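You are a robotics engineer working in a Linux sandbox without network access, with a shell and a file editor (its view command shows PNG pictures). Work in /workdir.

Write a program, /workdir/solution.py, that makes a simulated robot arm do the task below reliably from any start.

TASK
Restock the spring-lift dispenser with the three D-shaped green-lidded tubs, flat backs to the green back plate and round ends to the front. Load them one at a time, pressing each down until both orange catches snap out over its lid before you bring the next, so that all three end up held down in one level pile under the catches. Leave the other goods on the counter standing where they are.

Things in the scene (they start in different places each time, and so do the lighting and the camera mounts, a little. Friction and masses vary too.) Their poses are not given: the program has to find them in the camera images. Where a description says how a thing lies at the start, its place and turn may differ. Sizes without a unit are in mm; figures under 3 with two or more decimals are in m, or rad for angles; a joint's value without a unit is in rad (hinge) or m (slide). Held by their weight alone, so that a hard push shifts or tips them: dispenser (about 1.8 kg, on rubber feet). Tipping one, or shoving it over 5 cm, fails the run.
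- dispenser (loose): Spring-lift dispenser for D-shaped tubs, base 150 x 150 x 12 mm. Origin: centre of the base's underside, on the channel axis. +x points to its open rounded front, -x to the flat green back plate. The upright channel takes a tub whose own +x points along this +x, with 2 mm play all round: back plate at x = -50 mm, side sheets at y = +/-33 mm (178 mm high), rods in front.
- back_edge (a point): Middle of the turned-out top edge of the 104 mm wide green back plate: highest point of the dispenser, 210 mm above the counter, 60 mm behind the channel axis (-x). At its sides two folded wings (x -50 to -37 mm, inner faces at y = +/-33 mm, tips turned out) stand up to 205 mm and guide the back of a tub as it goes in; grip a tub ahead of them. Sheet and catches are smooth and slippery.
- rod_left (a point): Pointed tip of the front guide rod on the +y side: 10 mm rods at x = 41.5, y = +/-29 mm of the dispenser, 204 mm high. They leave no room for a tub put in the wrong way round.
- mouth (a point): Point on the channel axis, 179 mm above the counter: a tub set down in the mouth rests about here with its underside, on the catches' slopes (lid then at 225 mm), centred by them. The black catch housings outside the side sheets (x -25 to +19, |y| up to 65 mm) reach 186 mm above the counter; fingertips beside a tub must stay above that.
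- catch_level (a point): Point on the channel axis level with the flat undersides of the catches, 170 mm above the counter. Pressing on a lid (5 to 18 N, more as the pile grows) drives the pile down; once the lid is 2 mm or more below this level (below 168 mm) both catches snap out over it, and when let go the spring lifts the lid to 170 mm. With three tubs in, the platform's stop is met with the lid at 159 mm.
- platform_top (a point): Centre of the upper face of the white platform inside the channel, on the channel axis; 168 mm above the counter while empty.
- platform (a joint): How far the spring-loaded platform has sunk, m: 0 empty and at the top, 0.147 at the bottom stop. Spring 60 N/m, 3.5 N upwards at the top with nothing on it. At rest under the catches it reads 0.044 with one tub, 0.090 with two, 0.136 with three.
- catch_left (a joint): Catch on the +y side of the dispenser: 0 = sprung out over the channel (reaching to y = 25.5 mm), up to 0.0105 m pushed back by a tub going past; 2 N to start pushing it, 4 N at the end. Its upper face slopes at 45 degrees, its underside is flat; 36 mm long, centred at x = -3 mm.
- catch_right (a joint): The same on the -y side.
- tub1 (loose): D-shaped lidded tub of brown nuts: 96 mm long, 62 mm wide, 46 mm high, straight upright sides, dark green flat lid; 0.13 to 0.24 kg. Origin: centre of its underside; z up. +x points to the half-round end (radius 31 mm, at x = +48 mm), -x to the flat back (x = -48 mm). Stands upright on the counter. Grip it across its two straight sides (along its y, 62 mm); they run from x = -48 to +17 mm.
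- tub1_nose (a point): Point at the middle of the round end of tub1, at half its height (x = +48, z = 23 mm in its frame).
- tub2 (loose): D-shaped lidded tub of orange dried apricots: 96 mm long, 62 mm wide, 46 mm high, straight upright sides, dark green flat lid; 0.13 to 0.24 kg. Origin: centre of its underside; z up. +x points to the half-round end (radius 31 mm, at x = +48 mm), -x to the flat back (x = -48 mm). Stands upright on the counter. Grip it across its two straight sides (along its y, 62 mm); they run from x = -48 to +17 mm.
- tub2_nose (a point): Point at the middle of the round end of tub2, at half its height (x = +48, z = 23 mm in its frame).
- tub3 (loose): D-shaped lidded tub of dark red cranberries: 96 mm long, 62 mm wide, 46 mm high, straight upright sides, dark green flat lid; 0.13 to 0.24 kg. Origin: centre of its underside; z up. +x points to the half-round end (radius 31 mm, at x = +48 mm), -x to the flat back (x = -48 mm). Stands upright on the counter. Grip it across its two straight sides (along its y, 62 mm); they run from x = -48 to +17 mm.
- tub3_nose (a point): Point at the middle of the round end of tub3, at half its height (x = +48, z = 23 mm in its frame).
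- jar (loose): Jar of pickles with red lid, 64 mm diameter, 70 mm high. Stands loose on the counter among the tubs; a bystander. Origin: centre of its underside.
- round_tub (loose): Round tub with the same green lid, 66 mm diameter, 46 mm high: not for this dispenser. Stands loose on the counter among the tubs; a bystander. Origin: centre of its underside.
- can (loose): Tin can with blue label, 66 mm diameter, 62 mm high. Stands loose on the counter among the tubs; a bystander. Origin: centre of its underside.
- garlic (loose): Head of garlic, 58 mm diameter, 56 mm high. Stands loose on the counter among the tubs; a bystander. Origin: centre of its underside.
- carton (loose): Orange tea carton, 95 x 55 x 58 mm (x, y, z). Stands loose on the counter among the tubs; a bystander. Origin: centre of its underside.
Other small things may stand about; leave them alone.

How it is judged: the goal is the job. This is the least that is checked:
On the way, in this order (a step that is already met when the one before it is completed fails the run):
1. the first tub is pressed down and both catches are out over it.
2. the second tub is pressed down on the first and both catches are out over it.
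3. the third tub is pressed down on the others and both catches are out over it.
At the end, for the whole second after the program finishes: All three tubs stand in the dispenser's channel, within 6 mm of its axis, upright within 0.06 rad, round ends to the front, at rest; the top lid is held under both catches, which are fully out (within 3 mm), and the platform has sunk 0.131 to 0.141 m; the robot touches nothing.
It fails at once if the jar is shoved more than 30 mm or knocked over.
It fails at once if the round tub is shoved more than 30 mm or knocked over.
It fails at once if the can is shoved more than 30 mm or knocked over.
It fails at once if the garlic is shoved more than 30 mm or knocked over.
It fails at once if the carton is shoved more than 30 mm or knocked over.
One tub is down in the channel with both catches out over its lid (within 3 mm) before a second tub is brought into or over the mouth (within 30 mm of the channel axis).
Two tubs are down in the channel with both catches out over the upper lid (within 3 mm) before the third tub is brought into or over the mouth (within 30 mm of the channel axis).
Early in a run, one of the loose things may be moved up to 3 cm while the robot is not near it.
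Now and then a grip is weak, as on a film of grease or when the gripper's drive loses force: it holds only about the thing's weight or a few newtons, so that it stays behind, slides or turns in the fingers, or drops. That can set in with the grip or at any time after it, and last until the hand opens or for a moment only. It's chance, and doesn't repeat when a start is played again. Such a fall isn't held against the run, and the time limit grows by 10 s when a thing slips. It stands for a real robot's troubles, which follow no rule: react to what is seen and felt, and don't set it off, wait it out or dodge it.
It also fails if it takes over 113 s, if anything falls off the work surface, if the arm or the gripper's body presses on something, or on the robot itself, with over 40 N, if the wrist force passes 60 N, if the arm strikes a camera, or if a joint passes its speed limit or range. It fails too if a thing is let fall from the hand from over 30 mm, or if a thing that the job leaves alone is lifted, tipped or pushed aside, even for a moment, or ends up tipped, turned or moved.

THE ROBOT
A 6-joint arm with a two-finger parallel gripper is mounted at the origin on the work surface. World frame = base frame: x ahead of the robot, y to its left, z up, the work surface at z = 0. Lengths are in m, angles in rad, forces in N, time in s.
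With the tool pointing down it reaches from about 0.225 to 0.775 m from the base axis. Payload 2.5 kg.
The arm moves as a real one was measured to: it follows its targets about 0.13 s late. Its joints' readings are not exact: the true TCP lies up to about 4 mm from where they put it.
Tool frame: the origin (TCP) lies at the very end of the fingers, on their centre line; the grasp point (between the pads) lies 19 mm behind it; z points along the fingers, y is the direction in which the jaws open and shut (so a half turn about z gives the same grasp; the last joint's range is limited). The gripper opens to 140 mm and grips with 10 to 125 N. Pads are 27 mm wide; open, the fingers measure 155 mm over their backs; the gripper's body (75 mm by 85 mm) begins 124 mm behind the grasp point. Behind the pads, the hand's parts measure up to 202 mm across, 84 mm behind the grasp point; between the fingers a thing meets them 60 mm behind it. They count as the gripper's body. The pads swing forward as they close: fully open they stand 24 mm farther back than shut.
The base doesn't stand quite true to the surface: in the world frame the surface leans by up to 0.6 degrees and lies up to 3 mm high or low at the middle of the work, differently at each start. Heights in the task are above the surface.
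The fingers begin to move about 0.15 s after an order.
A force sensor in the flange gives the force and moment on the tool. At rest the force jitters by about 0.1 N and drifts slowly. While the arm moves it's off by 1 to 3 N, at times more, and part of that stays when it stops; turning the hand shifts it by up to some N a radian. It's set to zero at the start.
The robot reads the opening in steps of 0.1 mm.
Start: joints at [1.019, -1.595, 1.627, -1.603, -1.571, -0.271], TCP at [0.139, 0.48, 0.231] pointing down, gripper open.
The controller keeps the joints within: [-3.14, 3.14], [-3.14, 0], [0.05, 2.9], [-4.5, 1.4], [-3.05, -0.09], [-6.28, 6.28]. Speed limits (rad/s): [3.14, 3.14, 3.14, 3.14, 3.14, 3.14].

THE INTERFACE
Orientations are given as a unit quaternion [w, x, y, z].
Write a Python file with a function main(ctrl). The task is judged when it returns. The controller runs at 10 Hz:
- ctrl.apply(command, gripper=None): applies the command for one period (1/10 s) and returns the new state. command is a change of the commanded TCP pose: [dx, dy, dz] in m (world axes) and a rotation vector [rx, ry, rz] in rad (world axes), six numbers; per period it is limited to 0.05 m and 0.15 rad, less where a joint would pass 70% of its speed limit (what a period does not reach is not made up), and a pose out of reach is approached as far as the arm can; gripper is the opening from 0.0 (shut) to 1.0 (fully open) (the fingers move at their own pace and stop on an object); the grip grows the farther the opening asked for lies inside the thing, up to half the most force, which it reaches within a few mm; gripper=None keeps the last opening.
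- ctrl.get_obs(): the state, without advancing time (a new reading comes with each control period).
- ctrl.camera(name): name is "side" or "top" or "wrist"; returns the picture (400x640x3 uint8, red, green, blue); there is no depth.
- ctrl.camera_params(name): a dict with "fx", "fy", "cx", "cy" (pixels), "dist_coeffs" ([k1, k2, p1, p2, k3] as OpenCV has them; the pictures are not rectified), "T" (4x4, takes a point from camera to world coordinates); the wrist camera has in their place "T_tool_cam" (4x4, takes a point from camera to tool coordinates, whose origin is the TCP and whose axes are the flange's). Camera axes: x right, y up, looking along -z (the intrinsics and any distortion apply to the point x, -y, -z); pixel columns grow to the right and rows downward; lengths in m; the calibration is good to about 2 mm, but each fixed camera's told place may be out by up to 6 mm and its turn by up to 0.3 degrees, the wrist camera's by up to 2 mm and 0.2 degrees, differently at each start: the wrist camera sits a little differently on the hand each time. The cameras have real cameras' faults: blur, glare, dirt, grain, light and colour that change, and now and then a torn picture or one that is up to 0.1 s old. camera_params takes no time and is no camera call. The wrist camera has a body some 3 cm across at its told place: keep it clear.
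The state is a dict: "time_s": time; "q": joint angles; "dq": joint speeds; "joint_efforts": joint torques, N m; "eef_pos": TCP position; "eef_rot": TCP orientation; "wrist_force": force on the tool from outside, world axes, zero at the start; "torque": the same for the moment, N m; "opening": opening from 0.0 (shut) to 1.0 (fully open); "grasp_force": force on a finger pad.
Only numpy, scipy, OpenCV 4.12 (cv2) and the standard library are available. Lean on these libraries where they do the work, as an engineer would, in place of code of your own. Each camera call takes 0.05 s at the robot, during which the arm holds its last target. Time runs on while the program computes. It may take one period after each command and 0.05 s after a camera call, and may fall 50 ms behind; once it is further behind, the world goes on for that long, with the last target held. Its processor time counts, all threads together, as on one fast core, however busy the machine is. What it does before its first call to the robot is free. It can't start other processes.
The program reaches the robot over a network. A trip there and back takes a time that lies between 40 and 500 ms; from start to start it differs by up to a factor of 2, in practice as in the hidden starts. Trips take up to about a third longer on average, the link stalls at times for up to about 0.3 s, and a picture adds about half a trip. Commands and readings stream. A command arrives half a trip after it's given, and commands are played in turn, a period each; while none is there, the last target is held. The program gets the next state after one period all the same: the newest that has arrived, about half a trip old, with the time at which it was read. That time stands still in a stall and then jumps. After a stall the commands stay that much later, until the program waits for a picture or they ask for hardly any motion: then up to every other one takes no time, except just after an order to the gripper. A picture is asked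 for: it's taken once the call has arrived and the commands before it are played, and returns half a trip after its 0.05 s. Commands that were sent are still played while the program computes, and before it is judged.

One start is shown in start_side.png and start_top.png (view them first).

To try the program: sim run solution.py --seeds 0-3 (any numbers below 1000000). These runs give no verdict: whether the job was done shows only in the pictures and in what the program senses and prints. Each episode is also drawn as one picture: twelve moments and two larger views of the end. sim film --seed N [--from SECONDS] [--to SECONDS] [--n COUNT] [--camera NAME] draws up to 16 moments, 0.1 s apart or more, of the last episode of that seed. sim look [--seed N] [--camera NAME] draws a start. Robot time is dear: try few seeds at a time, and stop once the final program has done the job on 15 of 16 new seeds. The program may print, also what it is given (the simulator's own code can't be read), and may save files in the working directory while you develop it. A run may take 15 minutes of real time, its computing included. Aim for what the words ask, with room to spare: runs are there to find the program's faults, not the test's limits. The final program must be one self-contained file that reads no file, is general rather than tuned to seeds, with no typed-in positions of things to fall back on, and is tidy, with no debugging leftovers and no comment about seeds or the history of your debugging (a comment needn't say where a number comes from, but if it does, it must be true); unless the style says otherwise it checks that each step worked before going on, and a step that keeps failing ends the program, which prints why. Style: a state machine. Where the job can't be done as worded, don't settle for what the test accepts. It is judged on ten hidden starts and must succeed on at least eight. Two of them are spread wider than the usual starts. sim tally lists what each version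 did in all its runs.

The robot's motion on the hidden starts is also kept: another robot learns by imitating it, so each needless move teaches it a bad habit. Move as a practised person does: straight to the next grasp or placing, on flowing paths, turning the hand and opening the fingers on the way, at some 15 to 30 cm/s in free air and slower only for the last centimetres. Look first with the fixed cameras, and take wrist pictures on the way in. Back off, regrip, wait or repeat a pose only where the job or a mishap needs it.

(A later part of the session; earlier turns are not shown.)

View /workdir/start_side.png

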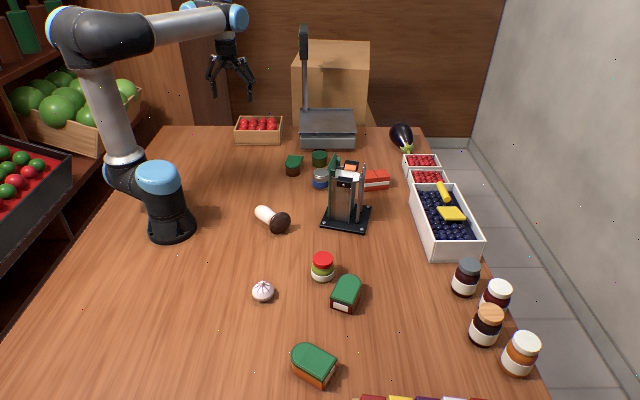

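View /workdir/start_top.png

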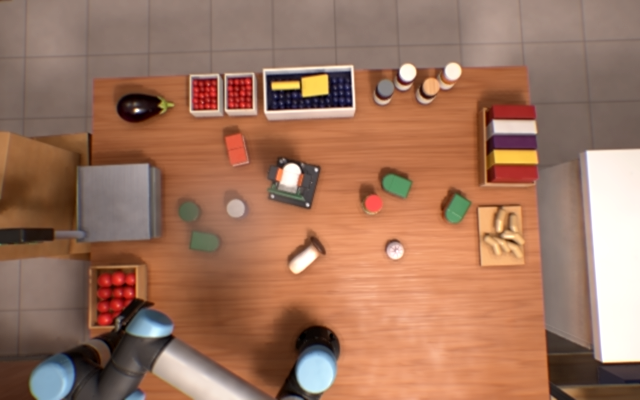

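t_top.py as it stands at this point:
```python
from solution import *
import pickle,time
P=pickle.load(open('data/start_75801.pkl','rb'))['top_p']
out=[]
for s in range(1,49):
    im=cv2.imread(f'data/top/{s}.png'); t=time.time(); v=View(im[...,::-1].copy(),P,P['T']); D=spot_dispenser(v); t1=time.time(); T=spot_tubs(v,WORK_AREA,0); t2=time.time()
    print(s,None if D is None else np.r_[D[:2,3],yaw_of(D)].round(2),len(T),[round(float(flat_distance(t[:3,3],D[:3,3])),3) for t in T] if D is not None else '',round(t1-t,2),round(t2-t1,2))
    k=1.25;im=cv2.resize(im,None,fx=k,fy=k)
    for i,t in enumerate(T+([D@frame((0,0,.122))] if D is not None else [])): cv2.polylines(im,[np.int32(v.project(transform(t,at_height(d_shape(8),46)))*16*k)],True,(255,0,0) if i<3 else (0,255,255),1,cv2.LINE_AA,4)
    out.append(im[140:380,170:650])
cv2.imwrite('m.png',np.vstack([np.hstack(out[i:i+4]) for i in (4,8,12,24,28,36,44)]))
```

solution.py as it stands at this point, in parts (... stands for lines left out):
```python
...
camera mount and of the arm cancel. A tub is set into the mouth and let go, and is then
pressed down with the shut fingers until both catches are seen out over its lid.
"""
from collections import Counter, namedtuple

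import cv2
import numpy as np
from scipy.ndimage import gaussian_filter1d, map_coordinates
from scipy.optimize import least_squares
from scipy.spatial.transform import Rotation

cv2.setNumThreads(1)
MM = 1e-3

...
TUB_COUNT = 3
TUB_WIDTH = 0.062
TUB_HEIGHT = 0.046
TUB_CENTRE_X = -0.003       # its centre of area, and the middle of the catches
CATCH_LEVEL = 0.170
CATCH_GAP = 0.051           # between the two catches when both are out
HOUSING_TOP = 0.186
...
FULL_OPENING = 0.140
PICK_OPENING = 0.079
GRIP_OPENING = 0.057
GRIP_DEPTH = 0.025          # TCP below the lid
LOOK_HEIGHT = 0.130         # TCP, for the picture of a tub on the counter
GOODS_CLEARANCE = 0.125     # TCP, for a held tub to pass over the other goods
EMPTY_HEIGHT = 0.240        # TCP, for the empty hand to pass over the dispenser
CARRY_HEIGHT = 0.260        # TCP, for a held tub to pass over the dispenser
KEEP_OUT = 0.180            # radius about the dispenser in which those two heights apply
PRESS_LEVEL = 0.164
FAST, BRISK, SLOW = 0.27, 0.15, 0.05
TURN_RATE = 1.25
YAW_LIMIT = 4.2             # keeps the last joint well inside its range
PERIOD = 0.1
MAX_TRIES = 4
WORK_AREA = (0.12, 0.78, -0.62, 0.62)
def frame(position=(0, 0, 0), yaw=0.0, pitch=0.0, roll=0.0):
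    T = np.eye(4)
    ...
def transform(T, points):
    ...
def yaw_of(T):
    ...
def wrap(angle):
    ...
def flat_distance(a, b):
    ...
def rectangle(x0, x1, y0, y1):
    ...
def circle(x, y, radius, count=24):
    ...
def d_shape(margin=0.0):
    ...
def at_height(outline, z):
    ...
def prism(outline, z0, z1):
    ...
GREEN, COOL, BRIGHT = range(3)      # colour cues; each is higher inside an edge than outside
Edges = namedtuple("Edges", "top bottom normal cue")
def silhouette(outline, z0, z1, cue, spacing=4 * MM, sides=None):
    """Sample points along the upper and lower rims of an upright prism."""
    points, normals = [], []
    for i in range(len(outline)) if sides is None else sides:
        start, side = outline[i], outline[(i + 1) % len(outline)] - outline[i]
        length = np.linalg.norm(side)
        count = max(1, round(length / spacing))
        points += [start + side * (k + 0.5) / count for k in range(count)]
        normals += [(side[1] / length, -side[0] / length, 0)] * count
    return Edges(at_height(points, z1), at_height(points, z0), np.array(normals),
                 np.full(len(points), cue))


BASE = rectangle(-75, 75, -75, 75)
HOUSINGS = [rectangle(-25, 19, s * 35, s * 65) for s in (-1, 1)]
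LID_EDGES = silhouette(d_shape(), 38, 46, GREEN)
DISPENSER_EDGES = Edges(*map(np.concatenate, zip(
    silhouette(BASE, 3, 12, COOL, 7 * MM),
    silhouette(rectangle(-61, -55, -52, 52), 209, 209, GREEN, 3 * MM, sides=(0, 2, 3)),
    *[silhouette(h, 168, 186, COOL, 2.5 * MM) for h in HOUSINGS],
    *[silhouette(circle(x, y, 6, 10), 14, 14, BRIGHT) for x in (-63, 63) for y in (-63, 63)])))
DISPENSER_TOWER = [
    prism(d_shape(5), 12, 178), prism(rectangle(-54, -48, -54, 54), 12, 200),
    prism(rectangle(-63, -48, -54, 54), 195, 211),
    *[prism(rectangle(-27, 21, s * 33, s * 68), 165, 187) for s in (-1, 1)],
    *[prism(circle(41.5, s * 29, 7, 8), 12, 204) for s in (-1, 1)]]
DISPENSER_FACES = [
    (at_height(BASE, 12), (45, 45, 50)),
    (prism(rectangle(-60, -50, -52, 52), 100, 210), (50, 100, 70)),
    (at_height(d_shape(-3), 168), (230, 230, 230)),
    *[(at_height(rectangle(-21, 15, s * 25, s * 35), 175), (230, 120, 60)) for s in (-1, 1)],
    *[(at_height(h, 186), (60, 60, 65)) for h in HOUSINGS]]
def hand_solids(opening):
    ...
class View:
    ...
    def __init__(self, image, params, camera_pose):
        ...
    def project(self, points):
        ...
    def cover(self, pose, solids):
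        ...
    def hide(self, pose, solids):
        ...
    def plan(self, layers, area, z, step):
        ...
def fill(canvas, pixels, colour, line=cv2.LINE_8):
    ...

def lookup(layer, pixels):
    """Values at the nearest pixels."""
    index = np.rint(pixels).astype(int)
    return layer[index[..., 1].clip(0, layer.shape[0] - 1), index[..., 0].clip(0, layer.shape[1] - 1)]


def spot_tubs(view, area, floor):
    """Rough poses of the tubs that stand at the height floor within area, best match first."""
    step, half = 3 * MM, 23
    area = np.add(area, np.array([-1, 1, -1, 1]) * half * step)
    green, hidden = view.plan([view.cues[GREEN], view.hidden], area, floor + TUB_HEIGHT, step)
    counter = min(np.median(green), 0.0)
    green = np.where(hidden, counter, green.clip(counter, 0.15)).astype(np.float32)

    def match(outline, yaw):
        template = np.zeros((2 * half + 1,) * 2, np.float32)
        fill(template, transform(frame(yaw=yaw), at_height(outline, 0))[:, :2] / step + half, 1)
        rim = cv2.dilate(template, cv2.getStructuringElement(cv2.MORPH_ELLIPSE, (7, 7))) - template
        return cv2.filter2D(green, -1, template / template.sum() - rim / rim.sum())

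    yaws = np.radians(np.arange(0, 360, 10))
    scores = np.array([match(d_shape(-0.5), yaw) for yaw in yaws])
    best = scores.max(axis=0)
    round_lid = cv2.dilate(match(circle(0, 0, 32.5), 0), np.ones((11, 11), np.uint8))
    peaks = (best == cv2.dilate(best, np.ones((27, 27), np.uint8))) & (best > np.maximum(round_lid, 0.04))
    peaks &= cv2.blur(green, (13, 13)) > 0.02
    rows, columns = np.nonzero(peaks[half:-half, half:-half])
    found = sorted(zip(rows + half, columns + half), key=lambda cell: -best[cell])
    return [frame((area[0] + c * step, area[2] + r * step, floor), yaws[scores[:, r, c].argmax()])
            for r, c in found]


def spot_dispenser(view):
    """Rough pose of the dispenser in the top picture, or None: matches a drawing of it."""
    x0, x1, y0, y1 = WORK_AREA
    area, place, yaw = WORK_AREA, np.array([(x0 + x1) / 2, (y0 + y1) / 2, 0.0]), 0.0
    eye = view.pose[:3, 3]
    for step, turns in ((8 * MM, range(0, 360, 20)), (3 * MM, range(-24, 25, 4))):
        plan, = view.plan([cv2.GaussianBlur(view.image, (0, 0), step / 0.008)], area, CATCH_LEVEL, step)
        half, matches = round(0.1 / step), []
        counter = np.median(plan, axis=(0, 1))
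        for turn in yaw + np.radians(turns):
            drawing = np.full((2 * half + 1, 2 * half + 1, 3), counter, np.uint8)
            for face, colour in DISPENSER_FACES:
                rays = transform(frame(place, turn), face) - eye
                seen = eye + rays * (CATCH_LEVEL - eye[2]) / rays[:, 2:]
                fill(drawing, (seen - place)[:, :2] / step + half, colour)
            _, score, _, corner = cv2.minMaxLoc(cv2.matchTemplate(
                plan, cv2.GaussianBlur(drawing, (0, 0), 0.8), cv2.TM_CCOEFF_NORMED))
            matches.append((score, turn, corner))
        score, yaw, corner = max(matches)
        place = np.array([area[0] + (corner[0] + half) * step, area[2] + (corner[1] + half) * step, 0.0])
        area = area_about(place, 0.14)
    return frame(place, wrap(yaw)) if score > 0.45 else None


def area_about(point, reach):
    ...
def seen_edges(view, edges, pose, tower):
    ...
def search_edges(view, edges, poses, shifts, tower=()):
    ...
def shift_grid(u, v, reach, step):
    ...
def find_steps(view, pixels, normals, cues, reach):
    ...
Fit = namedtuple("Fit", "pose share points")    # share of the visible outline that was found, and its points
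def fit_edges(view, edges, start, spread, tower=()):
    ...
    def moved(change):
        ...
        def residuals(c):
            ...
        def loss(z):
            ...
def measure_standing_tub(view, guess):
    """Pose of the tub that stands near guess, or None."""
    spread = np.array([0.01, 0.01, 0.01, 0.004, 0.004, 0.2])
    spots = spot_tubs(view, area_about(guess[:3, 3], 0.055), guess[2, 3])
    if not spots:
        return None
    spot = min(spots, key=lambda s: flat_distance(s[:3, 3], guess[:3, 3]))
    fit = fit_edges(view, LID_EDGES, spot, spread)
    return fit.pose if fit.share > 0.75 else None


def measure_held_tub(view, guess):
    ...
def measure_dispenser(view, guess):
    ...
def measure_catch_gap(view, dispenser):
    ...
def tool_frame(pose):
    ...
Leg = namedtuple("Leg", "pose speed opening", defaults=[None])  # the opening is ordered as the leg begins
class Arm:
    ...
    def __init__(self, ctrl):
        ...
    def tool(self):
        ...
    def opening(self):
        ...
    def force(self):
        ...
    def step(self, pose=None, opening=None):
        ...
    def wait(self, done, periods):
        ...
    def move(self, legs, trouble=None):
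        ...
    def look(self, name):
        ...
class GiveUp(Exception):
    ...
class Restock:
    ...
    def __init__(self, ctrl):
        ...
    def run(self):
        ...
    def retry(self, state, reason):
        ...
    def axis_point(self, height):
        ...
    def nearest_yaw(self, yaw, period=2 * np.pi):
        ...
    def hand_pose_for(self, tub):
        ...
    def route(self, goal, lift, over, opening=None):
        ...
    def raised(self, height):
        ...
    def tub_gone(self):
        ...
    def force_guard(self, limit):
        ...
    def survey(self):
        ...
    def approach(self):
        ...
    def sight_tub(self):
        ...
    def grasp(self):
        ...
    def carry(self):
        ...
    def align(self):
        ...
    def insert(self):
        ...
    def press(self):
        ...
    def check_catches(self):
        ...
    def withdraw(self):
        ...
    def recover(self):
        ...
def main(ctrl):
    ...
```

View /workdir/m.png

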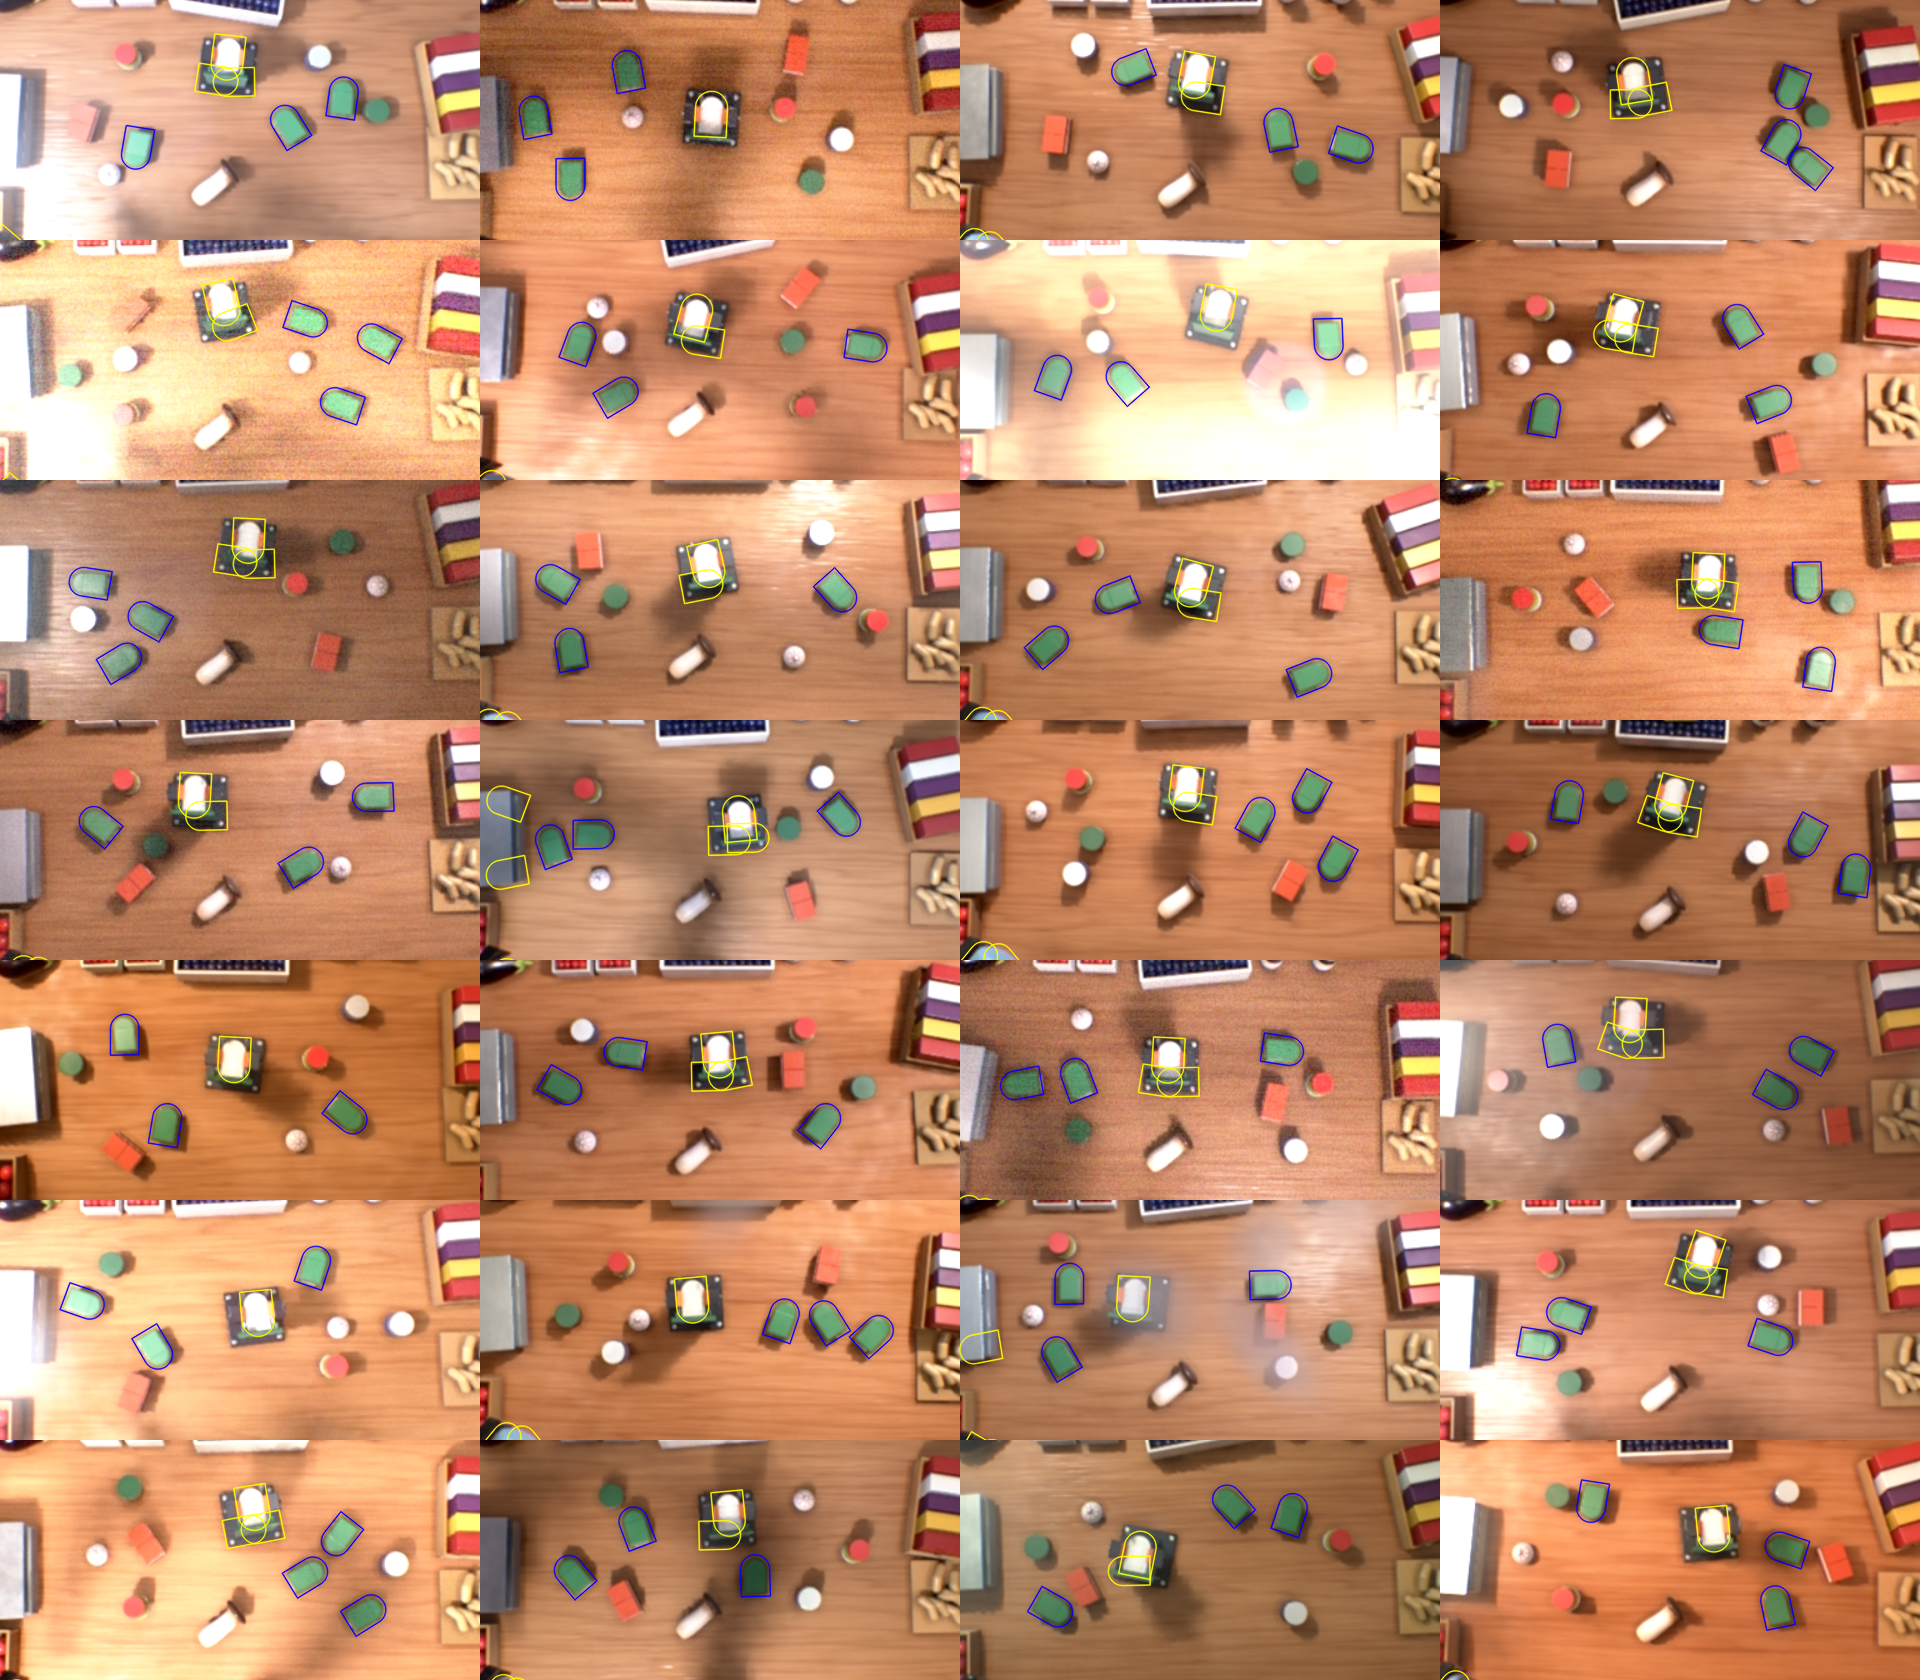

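```bash
cd /workdir; cat > ed.py <<'E'
import re
def sub(a,b):
    s=open('solution.py').read(); assert s.count(a)==1,(s.count(a),a); open('solution.py','w').write(s.replace(a,b))
def between(a,b,new):
    s=open('solution.py').read(); i=s.index(a); j=s.index(b,i); open('solution.py','w').write(s[:i]+new+s[j:])
E
python3 - <<'E'
from ed import *
between('def spot_tubs','def spot_dispenser','''def lid_filter(outline, yaw):
    """Plan-view filter: the mean inside an outline, less the mean on a rim around it."""
    inside = np.zeros((2 * LID_REACH + 1,) * 2, np.float32)
    fill(inside, transform(frame(yaw=yaw), at_height(outline, 0))[:, :2] / PLAN_STEP + LID_REACH, 1)
    rim = cv2.dilate(inside, cv2.getStructuringElement(cv2.MORPH_ELLIPSE, (7, 7))) - inside
    return inside / inside.sum() - rim / rim.sum()


PLAN_STEP, LID_REACH = 3 * MM, 23
LID_YAWS = np.radians(np.arange(0, 360, 10))
D_FILTERS = np.array([lid_filter(d_shape(-1), yaw) for yaw in LID_YAWS])
ROUND_FILTER = lid_filter(circle(0, 0, 32), 0)


def spot_tubs(view, area, floor):
    """Rough poses of the tubs that stand at the height floor within area, best match first."""
    slack = 7
    border = LID_REACH + slack
    area = np.add(area, np.array([-1, 1, -1, 1]) * border * PLAN_STEP)
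    green, cool, hidden = view.plan([view.cues[GREEN], view.cues[COOL], view.hidden],
                                    area, floor + TUB_HEIGHT, PLAN_STEP)
    lid_coloured = cv2.blur(np.minimum(green, green - cool), (13, 13)) > 0.01
    counter = min(np.median(green), 0.0)
    green = np.where(hidden, counter, green.clip(counter, 0.15)).astype(np.float32)
    as_round = cv2.filter2D(green, -1, ROUND_FILTER)
    peaks = lid_coloured & (as_round == cv2.dilate(as_round, np.ones((25, 25), np.uint8))) & (as_round > 0.03)
    found = []
    for row, column in np.argwhere(peaks[border:-border, border:-border]) + border:
        patch = green[row - border:row + border + 1, column - border:column + border + 1]
        scores = np.tensordot(sliding_window_view(patch, ROUND_FILTER.shape), D_FILTERS, ((2, 3), (1, 2)))
        i, j, k = np.unravel_index(scores.argmax(), scores.shape)
        if scores.max() > as_round[row, column]:
            place = area[[0, 2]] + np.array([column + j - slack, row + i - slack]) * PLAN_STEP
            found.append((scores.max(), frame((*place, floor), LID_YAWS[k])))
    return [pose for _, pose in sorted(found, key=lambda match: -match[0])]


''')
sub('from scipy.ndimage','from numpy.lib.stride_tricks import sliding_window_view\nfrom scipy.ndimage')
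sub('''    (prism(rectangle(-60, -50, -52, 52), 100, 210), (50, 100, 70)),
    (at_height(d_shape(-3), 168), (230, 230, 230)),
''','''    (at_height(d_shape(-4), 168), (230, 230, 230)),
    (prism(rectangle(-60, -50, -52, 52), 100, 210), (50, 100, 70)),
''')
sub('''    return frame(place, wrap(yaw)) if score > 0.45 else None
''','''    if score < 0.45:
        return None
    back_plate = np.linspace((-0.056, -0.04, 0.2), (-0.056, 0.04, 0.2), 20)
    return max((frame(place, wrap(yaw + turn)) for turn in (0, np.pi)),
               key=lambda pose: lookup(view.cues[GREEN], view.project(transform(pose, back_plate))).mean())
''')
sub('area_about(guess[:3, 3], 0.055)','area_about(guess[:3, 3], 0.065)')
E
python3 t_top.py | awk '{printf "%s | ", $0; if(NR%2==0)print ""}'
cat > rec.py <<'E'

# ---- development recorder
import pickle as _pk, time as _tm
_LOG=dict(obs=[],ev=[],im=[]); _main=main; _now=[0]
class _C:
    def __init__(s,c): s.c=c
    def apply(s,cmd,gripper=None):
        o=s.c.apply(cmd,gripper); _LOG['obs'].append((np.array(cmd),gripper,o,_LOG.get('st'))); _now[0]=o['time_s']; return o
    def get_obs(s): return s.c.get_obs()
    def camera_params(s,n): return s.c.camera_params(n)
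    def camera(s,n):
        im=s.c.camera(n); _LOG['im'].append((n,im,s.c.camera_params(n),s.c.get_obs(),_LOG.get('st'))); return im
def _wrapf(n):
    f=globals()[n]
    def g(view,*a,**k):
        t=_tm.process_time(); r=f(view,*a,**k); _LOG['ev'].append((n,len(_LOG['im'])-1,a,r,view.hidden.copy(),_tm.process_time()-t)); return r
    globals()[n]=g
for _n in [n for n in list(globals()) if n.startswith('measure_')]: _wrapf(_n)
def _run(self):
    state=self.survey; tr=[]
    try:
        while state:
            _LOG['st']=state.__name__; tr.append(f"{state.__name__}@{_now[0]:.1f}"); state=state()
    finally: _LOG['tr']=tr
Restock.run=_run
def main(ctrl):
    try: _main(_C(ctrl))
    finally:
        tag=int(abs(ctrl.camera_params('top')['T'][0][3])*1e8)%1000000
        print('TAG',tag); _pk.dump(_LOG,open(f'data/run_{tag}.pkl','wb'))
E
cat > go.sh <<'E'
cat solution.py $2 rec.py > dev.py; sim run dev.py --seeds $1 > out.txt 2>&1
python3 - <<'P'
import re,os
s=None
for l in open('out.txt'):
    m=re.match(r'seed (\d+):',l)
    if m: s=m[1]
    m=re.search(r'TAG (\d+)',l)
    if m: os.replace(f'data/run_{m[1]}.pkl',f'data/s{s}.pkl')
    elif 'printed:' not in l: print(l.replace('(forces smoothed over 0.04 s; joint_speed as a share of its limit)',''),end='')
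P
E
cat > show.py <<'E'
import sys,pickle,solution as S
from solution import *
np.set_printoptions(precision=1,suppress=True,linewidth=200)
def p6(T): return None if T is None else np.r_[T[:3,3]*1000,Rotation.from_matrix(T[:3,:3]).as_euler('ZYX',degrees=True)]
fits=[];f0=S.fit_edges
def f1(*a,**k): r=f0(*a,**k);fits.append(r);return r
S.fit_edges=f1
out=[]
for s in sys.argv[1:]:
    L=pickle.load(open(f'data/s{s}.pkl','rb')); print(s,' '.join(L['tr']))
    for i,(n,im,P,o,st) in enumerate(L['im']):
        T=frame(o['eef_pos']);T[:3,:3]=Rotation.from_quat(np.roll(o['eef_rot'],-1)).as_matrix()
        v=View(im,P,T@P['T_tool_cam'] if n=='wrist' else P['T']); c=im[...,::-1].copy()
        for name,k,a,r,h,dt in L['ev']:
            if k!=i or not hasattr(S,name): continue
            v.hidden=h; fits.clear(); r=getattr(S,name)(v,*a)
            if 'held' in name and r is not None: r=np.linalg.inv(T@frame(roll=np.pi))@r
            print(' ',i,name[8:],p6(r) if isinstance(r,np.ndarray) else r,[(round(float(f.share),2),len(f.points),int((f.points[:,2]>.1).sum())) for f in fits[-2:]],f'{dt:.2f}s dq={abs(o["dq"]).max():.3f}')
            for f in fits[-1:]:
                for u in v.project(transform(f.pose,f.points)): cv2.circle(c,tuple(np.int32(u*16)),12,(255,0,255),-1,cv2.LINE_AA,4)
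        cv2.putText(c,f'{s}/{i} {st}',(5,20),0,.6,(255,0,0),2); out.append(c)
while len(out)%3: out.append(out[0]*0)
cv2.imwrite('m.png',np.vstack([np.hstack(out[i:i+3]) for i in range(0,min(len(out),15),3)]))
E
time bash go.sh 0; python3 show.py 0
```

View /workdir/m.png

```text
1 [0.55 0.06 0.21] 6 [0.202, 0.398, 0.39, 0.39, 0.051, 0.052] 0.11 0.03 | 2 [ 0.49 -0.12 -0.21] 4 [0.227, 0.371, 0.443, 0.052] 0.09 0.03 | 
3 [ 0.62 -0.1   0.07] 5 [0.259, 0.299, 0.443, 0.443, 0.033] 0.08 0.02 | 4 [ 0.58  0.08 -0.28] 4 [0.263, 0.284, 0.521, 0.05] 0.09 0.03 | 
5 [ 0.64  0.   -0.14] 4 [0.231, 0.322, 0.333, 0.048] 0.09 0.03 | 6 [ 0.5  -0.01 -0.14] 4 [0.262, 0.481, 0.413, 0.05] 0.1 0.03 | 
7 [ 0.59 -0.02 -0.21] 6 [0.256, 0.18, 0.453, 0.446, 0.043, 0.047] 0.08 0.02 | 8 [0.58 0.08 0.07] 4 [0.417, 0.418, 0.505, 0.048] 0.08 0.02 | 
9 [0.63 0.01 0.21] 5 [0.227, 0.404, 0.424, 0.045, 0.048] 0.08 0.02 | 10 [ 0.59  0.03 -0.21] 4 [0.323, 0.463, 0.286, 0.05] 0.08 0.02 | 
11 [ 0.61 -0.07 -0.21] 4 [0.312, 0.301, 0.462, 0.039] 0.08 0.02 | 12 [ 0.59  0.11 -0.42] 4 [0.306, 0.327, 0.438, 0.045] 0.08 0.02 | 
13 [ 0.63 -0.05  0.  ] 5 [0.329, 0.454, 0.435, 0.048, 0.045] 0.08 0.02 | 14 [0.57 0.01 0.14] 3 [0.423, 0.358, 0.413] 0.08 0.02 | 
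15 [ 0.52 -0.01 -0.28] 4 [0.417, 0.209, 0.394, 0.046] 0.09 0.02 | 16 [ 0.54 -0.1  -0.07] 5 [0.143, 0.277, 0.387, 0.048, 0.041] 0.09 0.02 | 
17 [ 0.63 -0.02 -0.14] 5 [0.449, 0.464, 0.429, 0.049, 0.051] 0.08 0.03 | 18 [ 0.62  0.09 -0.28] 4 [0.205, 0.395, 0.335, 0.037] 0.08 0.02 | 
19 [ 0.58  0.1  -0.28] 3 [0.217, 0.268, 0.375] 0.09 0.02 | 20 [ 0.68 -0.01  0.  ] 3 [0.446, 0.229, 0.413] 0.11 0.03 | 
21 [ 0.56 -0.03 -0.21] 4 [0.348, 0.219, 0.399, 0.046] 0.11 0.03 | 22 [ 0.51 -0.02  0.07] 3 [0.216, 0.452, 0.259] 0.11 0.03 | 
23 [ 0.55  0.08 -0.28] 5 [0.311, 0.243, 0.458, 0.04, 0.029] 0.11 0.03 | 24 [ 0.64  0.01 -0.07] 4 [0.371, 0.238, 0.396, 0.042] 0.11 0.03 | 
25 [ 0.6   0.08 -0.14] 3 [0.33, 0.474, 0.279] 0.11 0.04 | 26 [ 0.54 -0.07  0.07] 3 [0.389, 0.504, 0.284] 0.11 0.03 | 
27 [ 0.61  0.01 -0.14] 5 [0.438, 0.334, 0.2, 0.038, 0.037] 0.1 0.02 | 28 [ 0.59 -0.01 -0.28] 5 [0.285, 0.526, 0.37, 0.042, 0.045] 0.1 0.03 | 
29 [ 0.53 -0.01 -0.14] 3 [0.243, 0.332, 0.31] 0.1 0.02 | 30 [ 0.54 -0.03  0.07] 5 [0.43, 0.255, 0.325, 0.045, 0.048] 0.11 0.03 | 
31 [ 0.54  0.05 -0.14] 5 [0.304, 0.258, 0.412, 0.409, 0.054] 0.11 0.05 | 32 [ 0.64  0.09 -0.07] 3 [0.48, 0.426, 0.213] 0.12 0.04 | 
33 [ 0.62  0.04 -0.21] 5 [0.352, 0.262, 0.491, 0.056, 0.053] 0.11 0.03 | 34 [ 0.62 -0.05  0.14] 3 [0.466, 0.242, 0.411] 0.11 0.03 | 
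35 [0.56 0.08 0.28] 5 [0.296, 0.198, 0.428, 0.052, 0.054] 0.12 0.03 | 36 [ 0.57  0.01 -0.07] 5 [0.457, 0.375, 0.366, 0.045, 0.042] 0.12 0.03 | 
37 [ 0.5  -0.07  0.14] 4 [0.21, 0.285, 0.466, 0.048] 0.12 0.03 | 38 [0.53 0.04 0.07] 4 [0.241, 0.36, 0.49, 0.039] 0.12 0.04 | 
39 [ 0.54  0.14 -0.14] 3 [0.197, 0.258, 0.359] 0.12 0.03 | 40 [ 0.64 -0.09 -0.28] 5 [0.278, 0.391, 0.491, 0.052, 0.048] 0.1 0.03 | 
41 [0.54 0.14 0.14] 4 [0.265, 0.201, 0.351, 0.351] 0.1 0.03 | 42 [0.5  0.01 0.07] 4 [0.222, 0.27, 0.35, 0.05] 0.11 0.03 | 
43 [0.5  0.08 0.14] 5 [0.199, 0.205, 0.452, 0.049, 0.051] 0.11 0.03 | 44 [0.5  0.02 0.28] 5 [0.244, 0.355, 0.32, 0.052, 0.05] 0.12 0.03 | 
45 [ 0.61 -0.06  0.14] 5 [0.245, 0.402, 0.219, 0.043, 0.044] 0.12 0.03 | 46 [ 0.6  -0.05  0.07] 4 [0.17, 0.444, 0.25, 0.048] 0.11 0.04 | 
47 [ 0.5   0.12 -0.21] 8 [0.415, 0.412, 0.275, 0.282, 0.054, 0.046, 0.443, 0.483] 0.11 0.04 | 48 [ 0.56 -0.11  0.14] 3 [0.208, 0.264, 0.332] 0.11 0.04 | 
seed 0: ran (22.43 s, 0.64 s of it while the program computed)
  peaks : {'wrist_N': 44.26, 'joint_speed': 0.37}
    11.0 s: the tub jammed in the mouth; trying again
    14.1 s: the tub jammed in the mouth; trying again
    17.5 s: the tub jammed in the mouth; trying again
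    Stopped: the tub jammed in the mouth
seed 0 drawn, picture: /workdir/pics/film_4_0.png
1 run
0 survey@0.0 approach@0.0 sight_tub@2.9 grasp@3.1 carry@5.5 align@8.1 insert@8.3 align@11.0 insert@11.2 align@14.1 insert@14.3 align@17.5 insert@17.7
  1 standing_tub [624.7 304.2   5.  107.8  -0.   -0. ] [(1.0, 72, 0)] 0.02s dq=0.004
  2 held_tub [  5.6   0.4 -18.9   0.   -3.6  -0. ] [(0.93, 25, 0)] 0.01s dq=0.004
  2 dispenser [579.2 107.2  -1.  -15.3  -1.5  -1.7] [(0.71, 87, 27)] 0.18s dq=0.004
  3 held_tub [  7.5   0.  -24.2   0.   -6.7  -0. ] [(0.81, 22, 0)] 0.02s dq=0.003
  3 dispenser [579.7 107.1  -2.7 -15.3  -1.7  -1.8] [(0.67, 81, 27)] 0.16s dq=0.003
  4 held_tub [  5.6   0.3 -26.9   0.   -8.1  -0. ] [(0.81, 22, 0)] 0.02s dq=0.003
  4 dispenser [579.8 107.1  -2.9 -15.2  -1.6  -1.8] [(0.69, 84, 27)] 0.17s dq=0.003
  5 held_tub [  5.2   0.4 -26.6   0.   -9.2  -0. ] [(0.78, 21, 0)] 0.01s dq=0.004
  5 dispenser [579.7 107.4  -2.9 -15.2  -1.6  -1.8] [(0.7, 86, 28)] 0.13s dq=0.004

real	0m44.618s
user	0m0.047s
sys	0m0.025s
```

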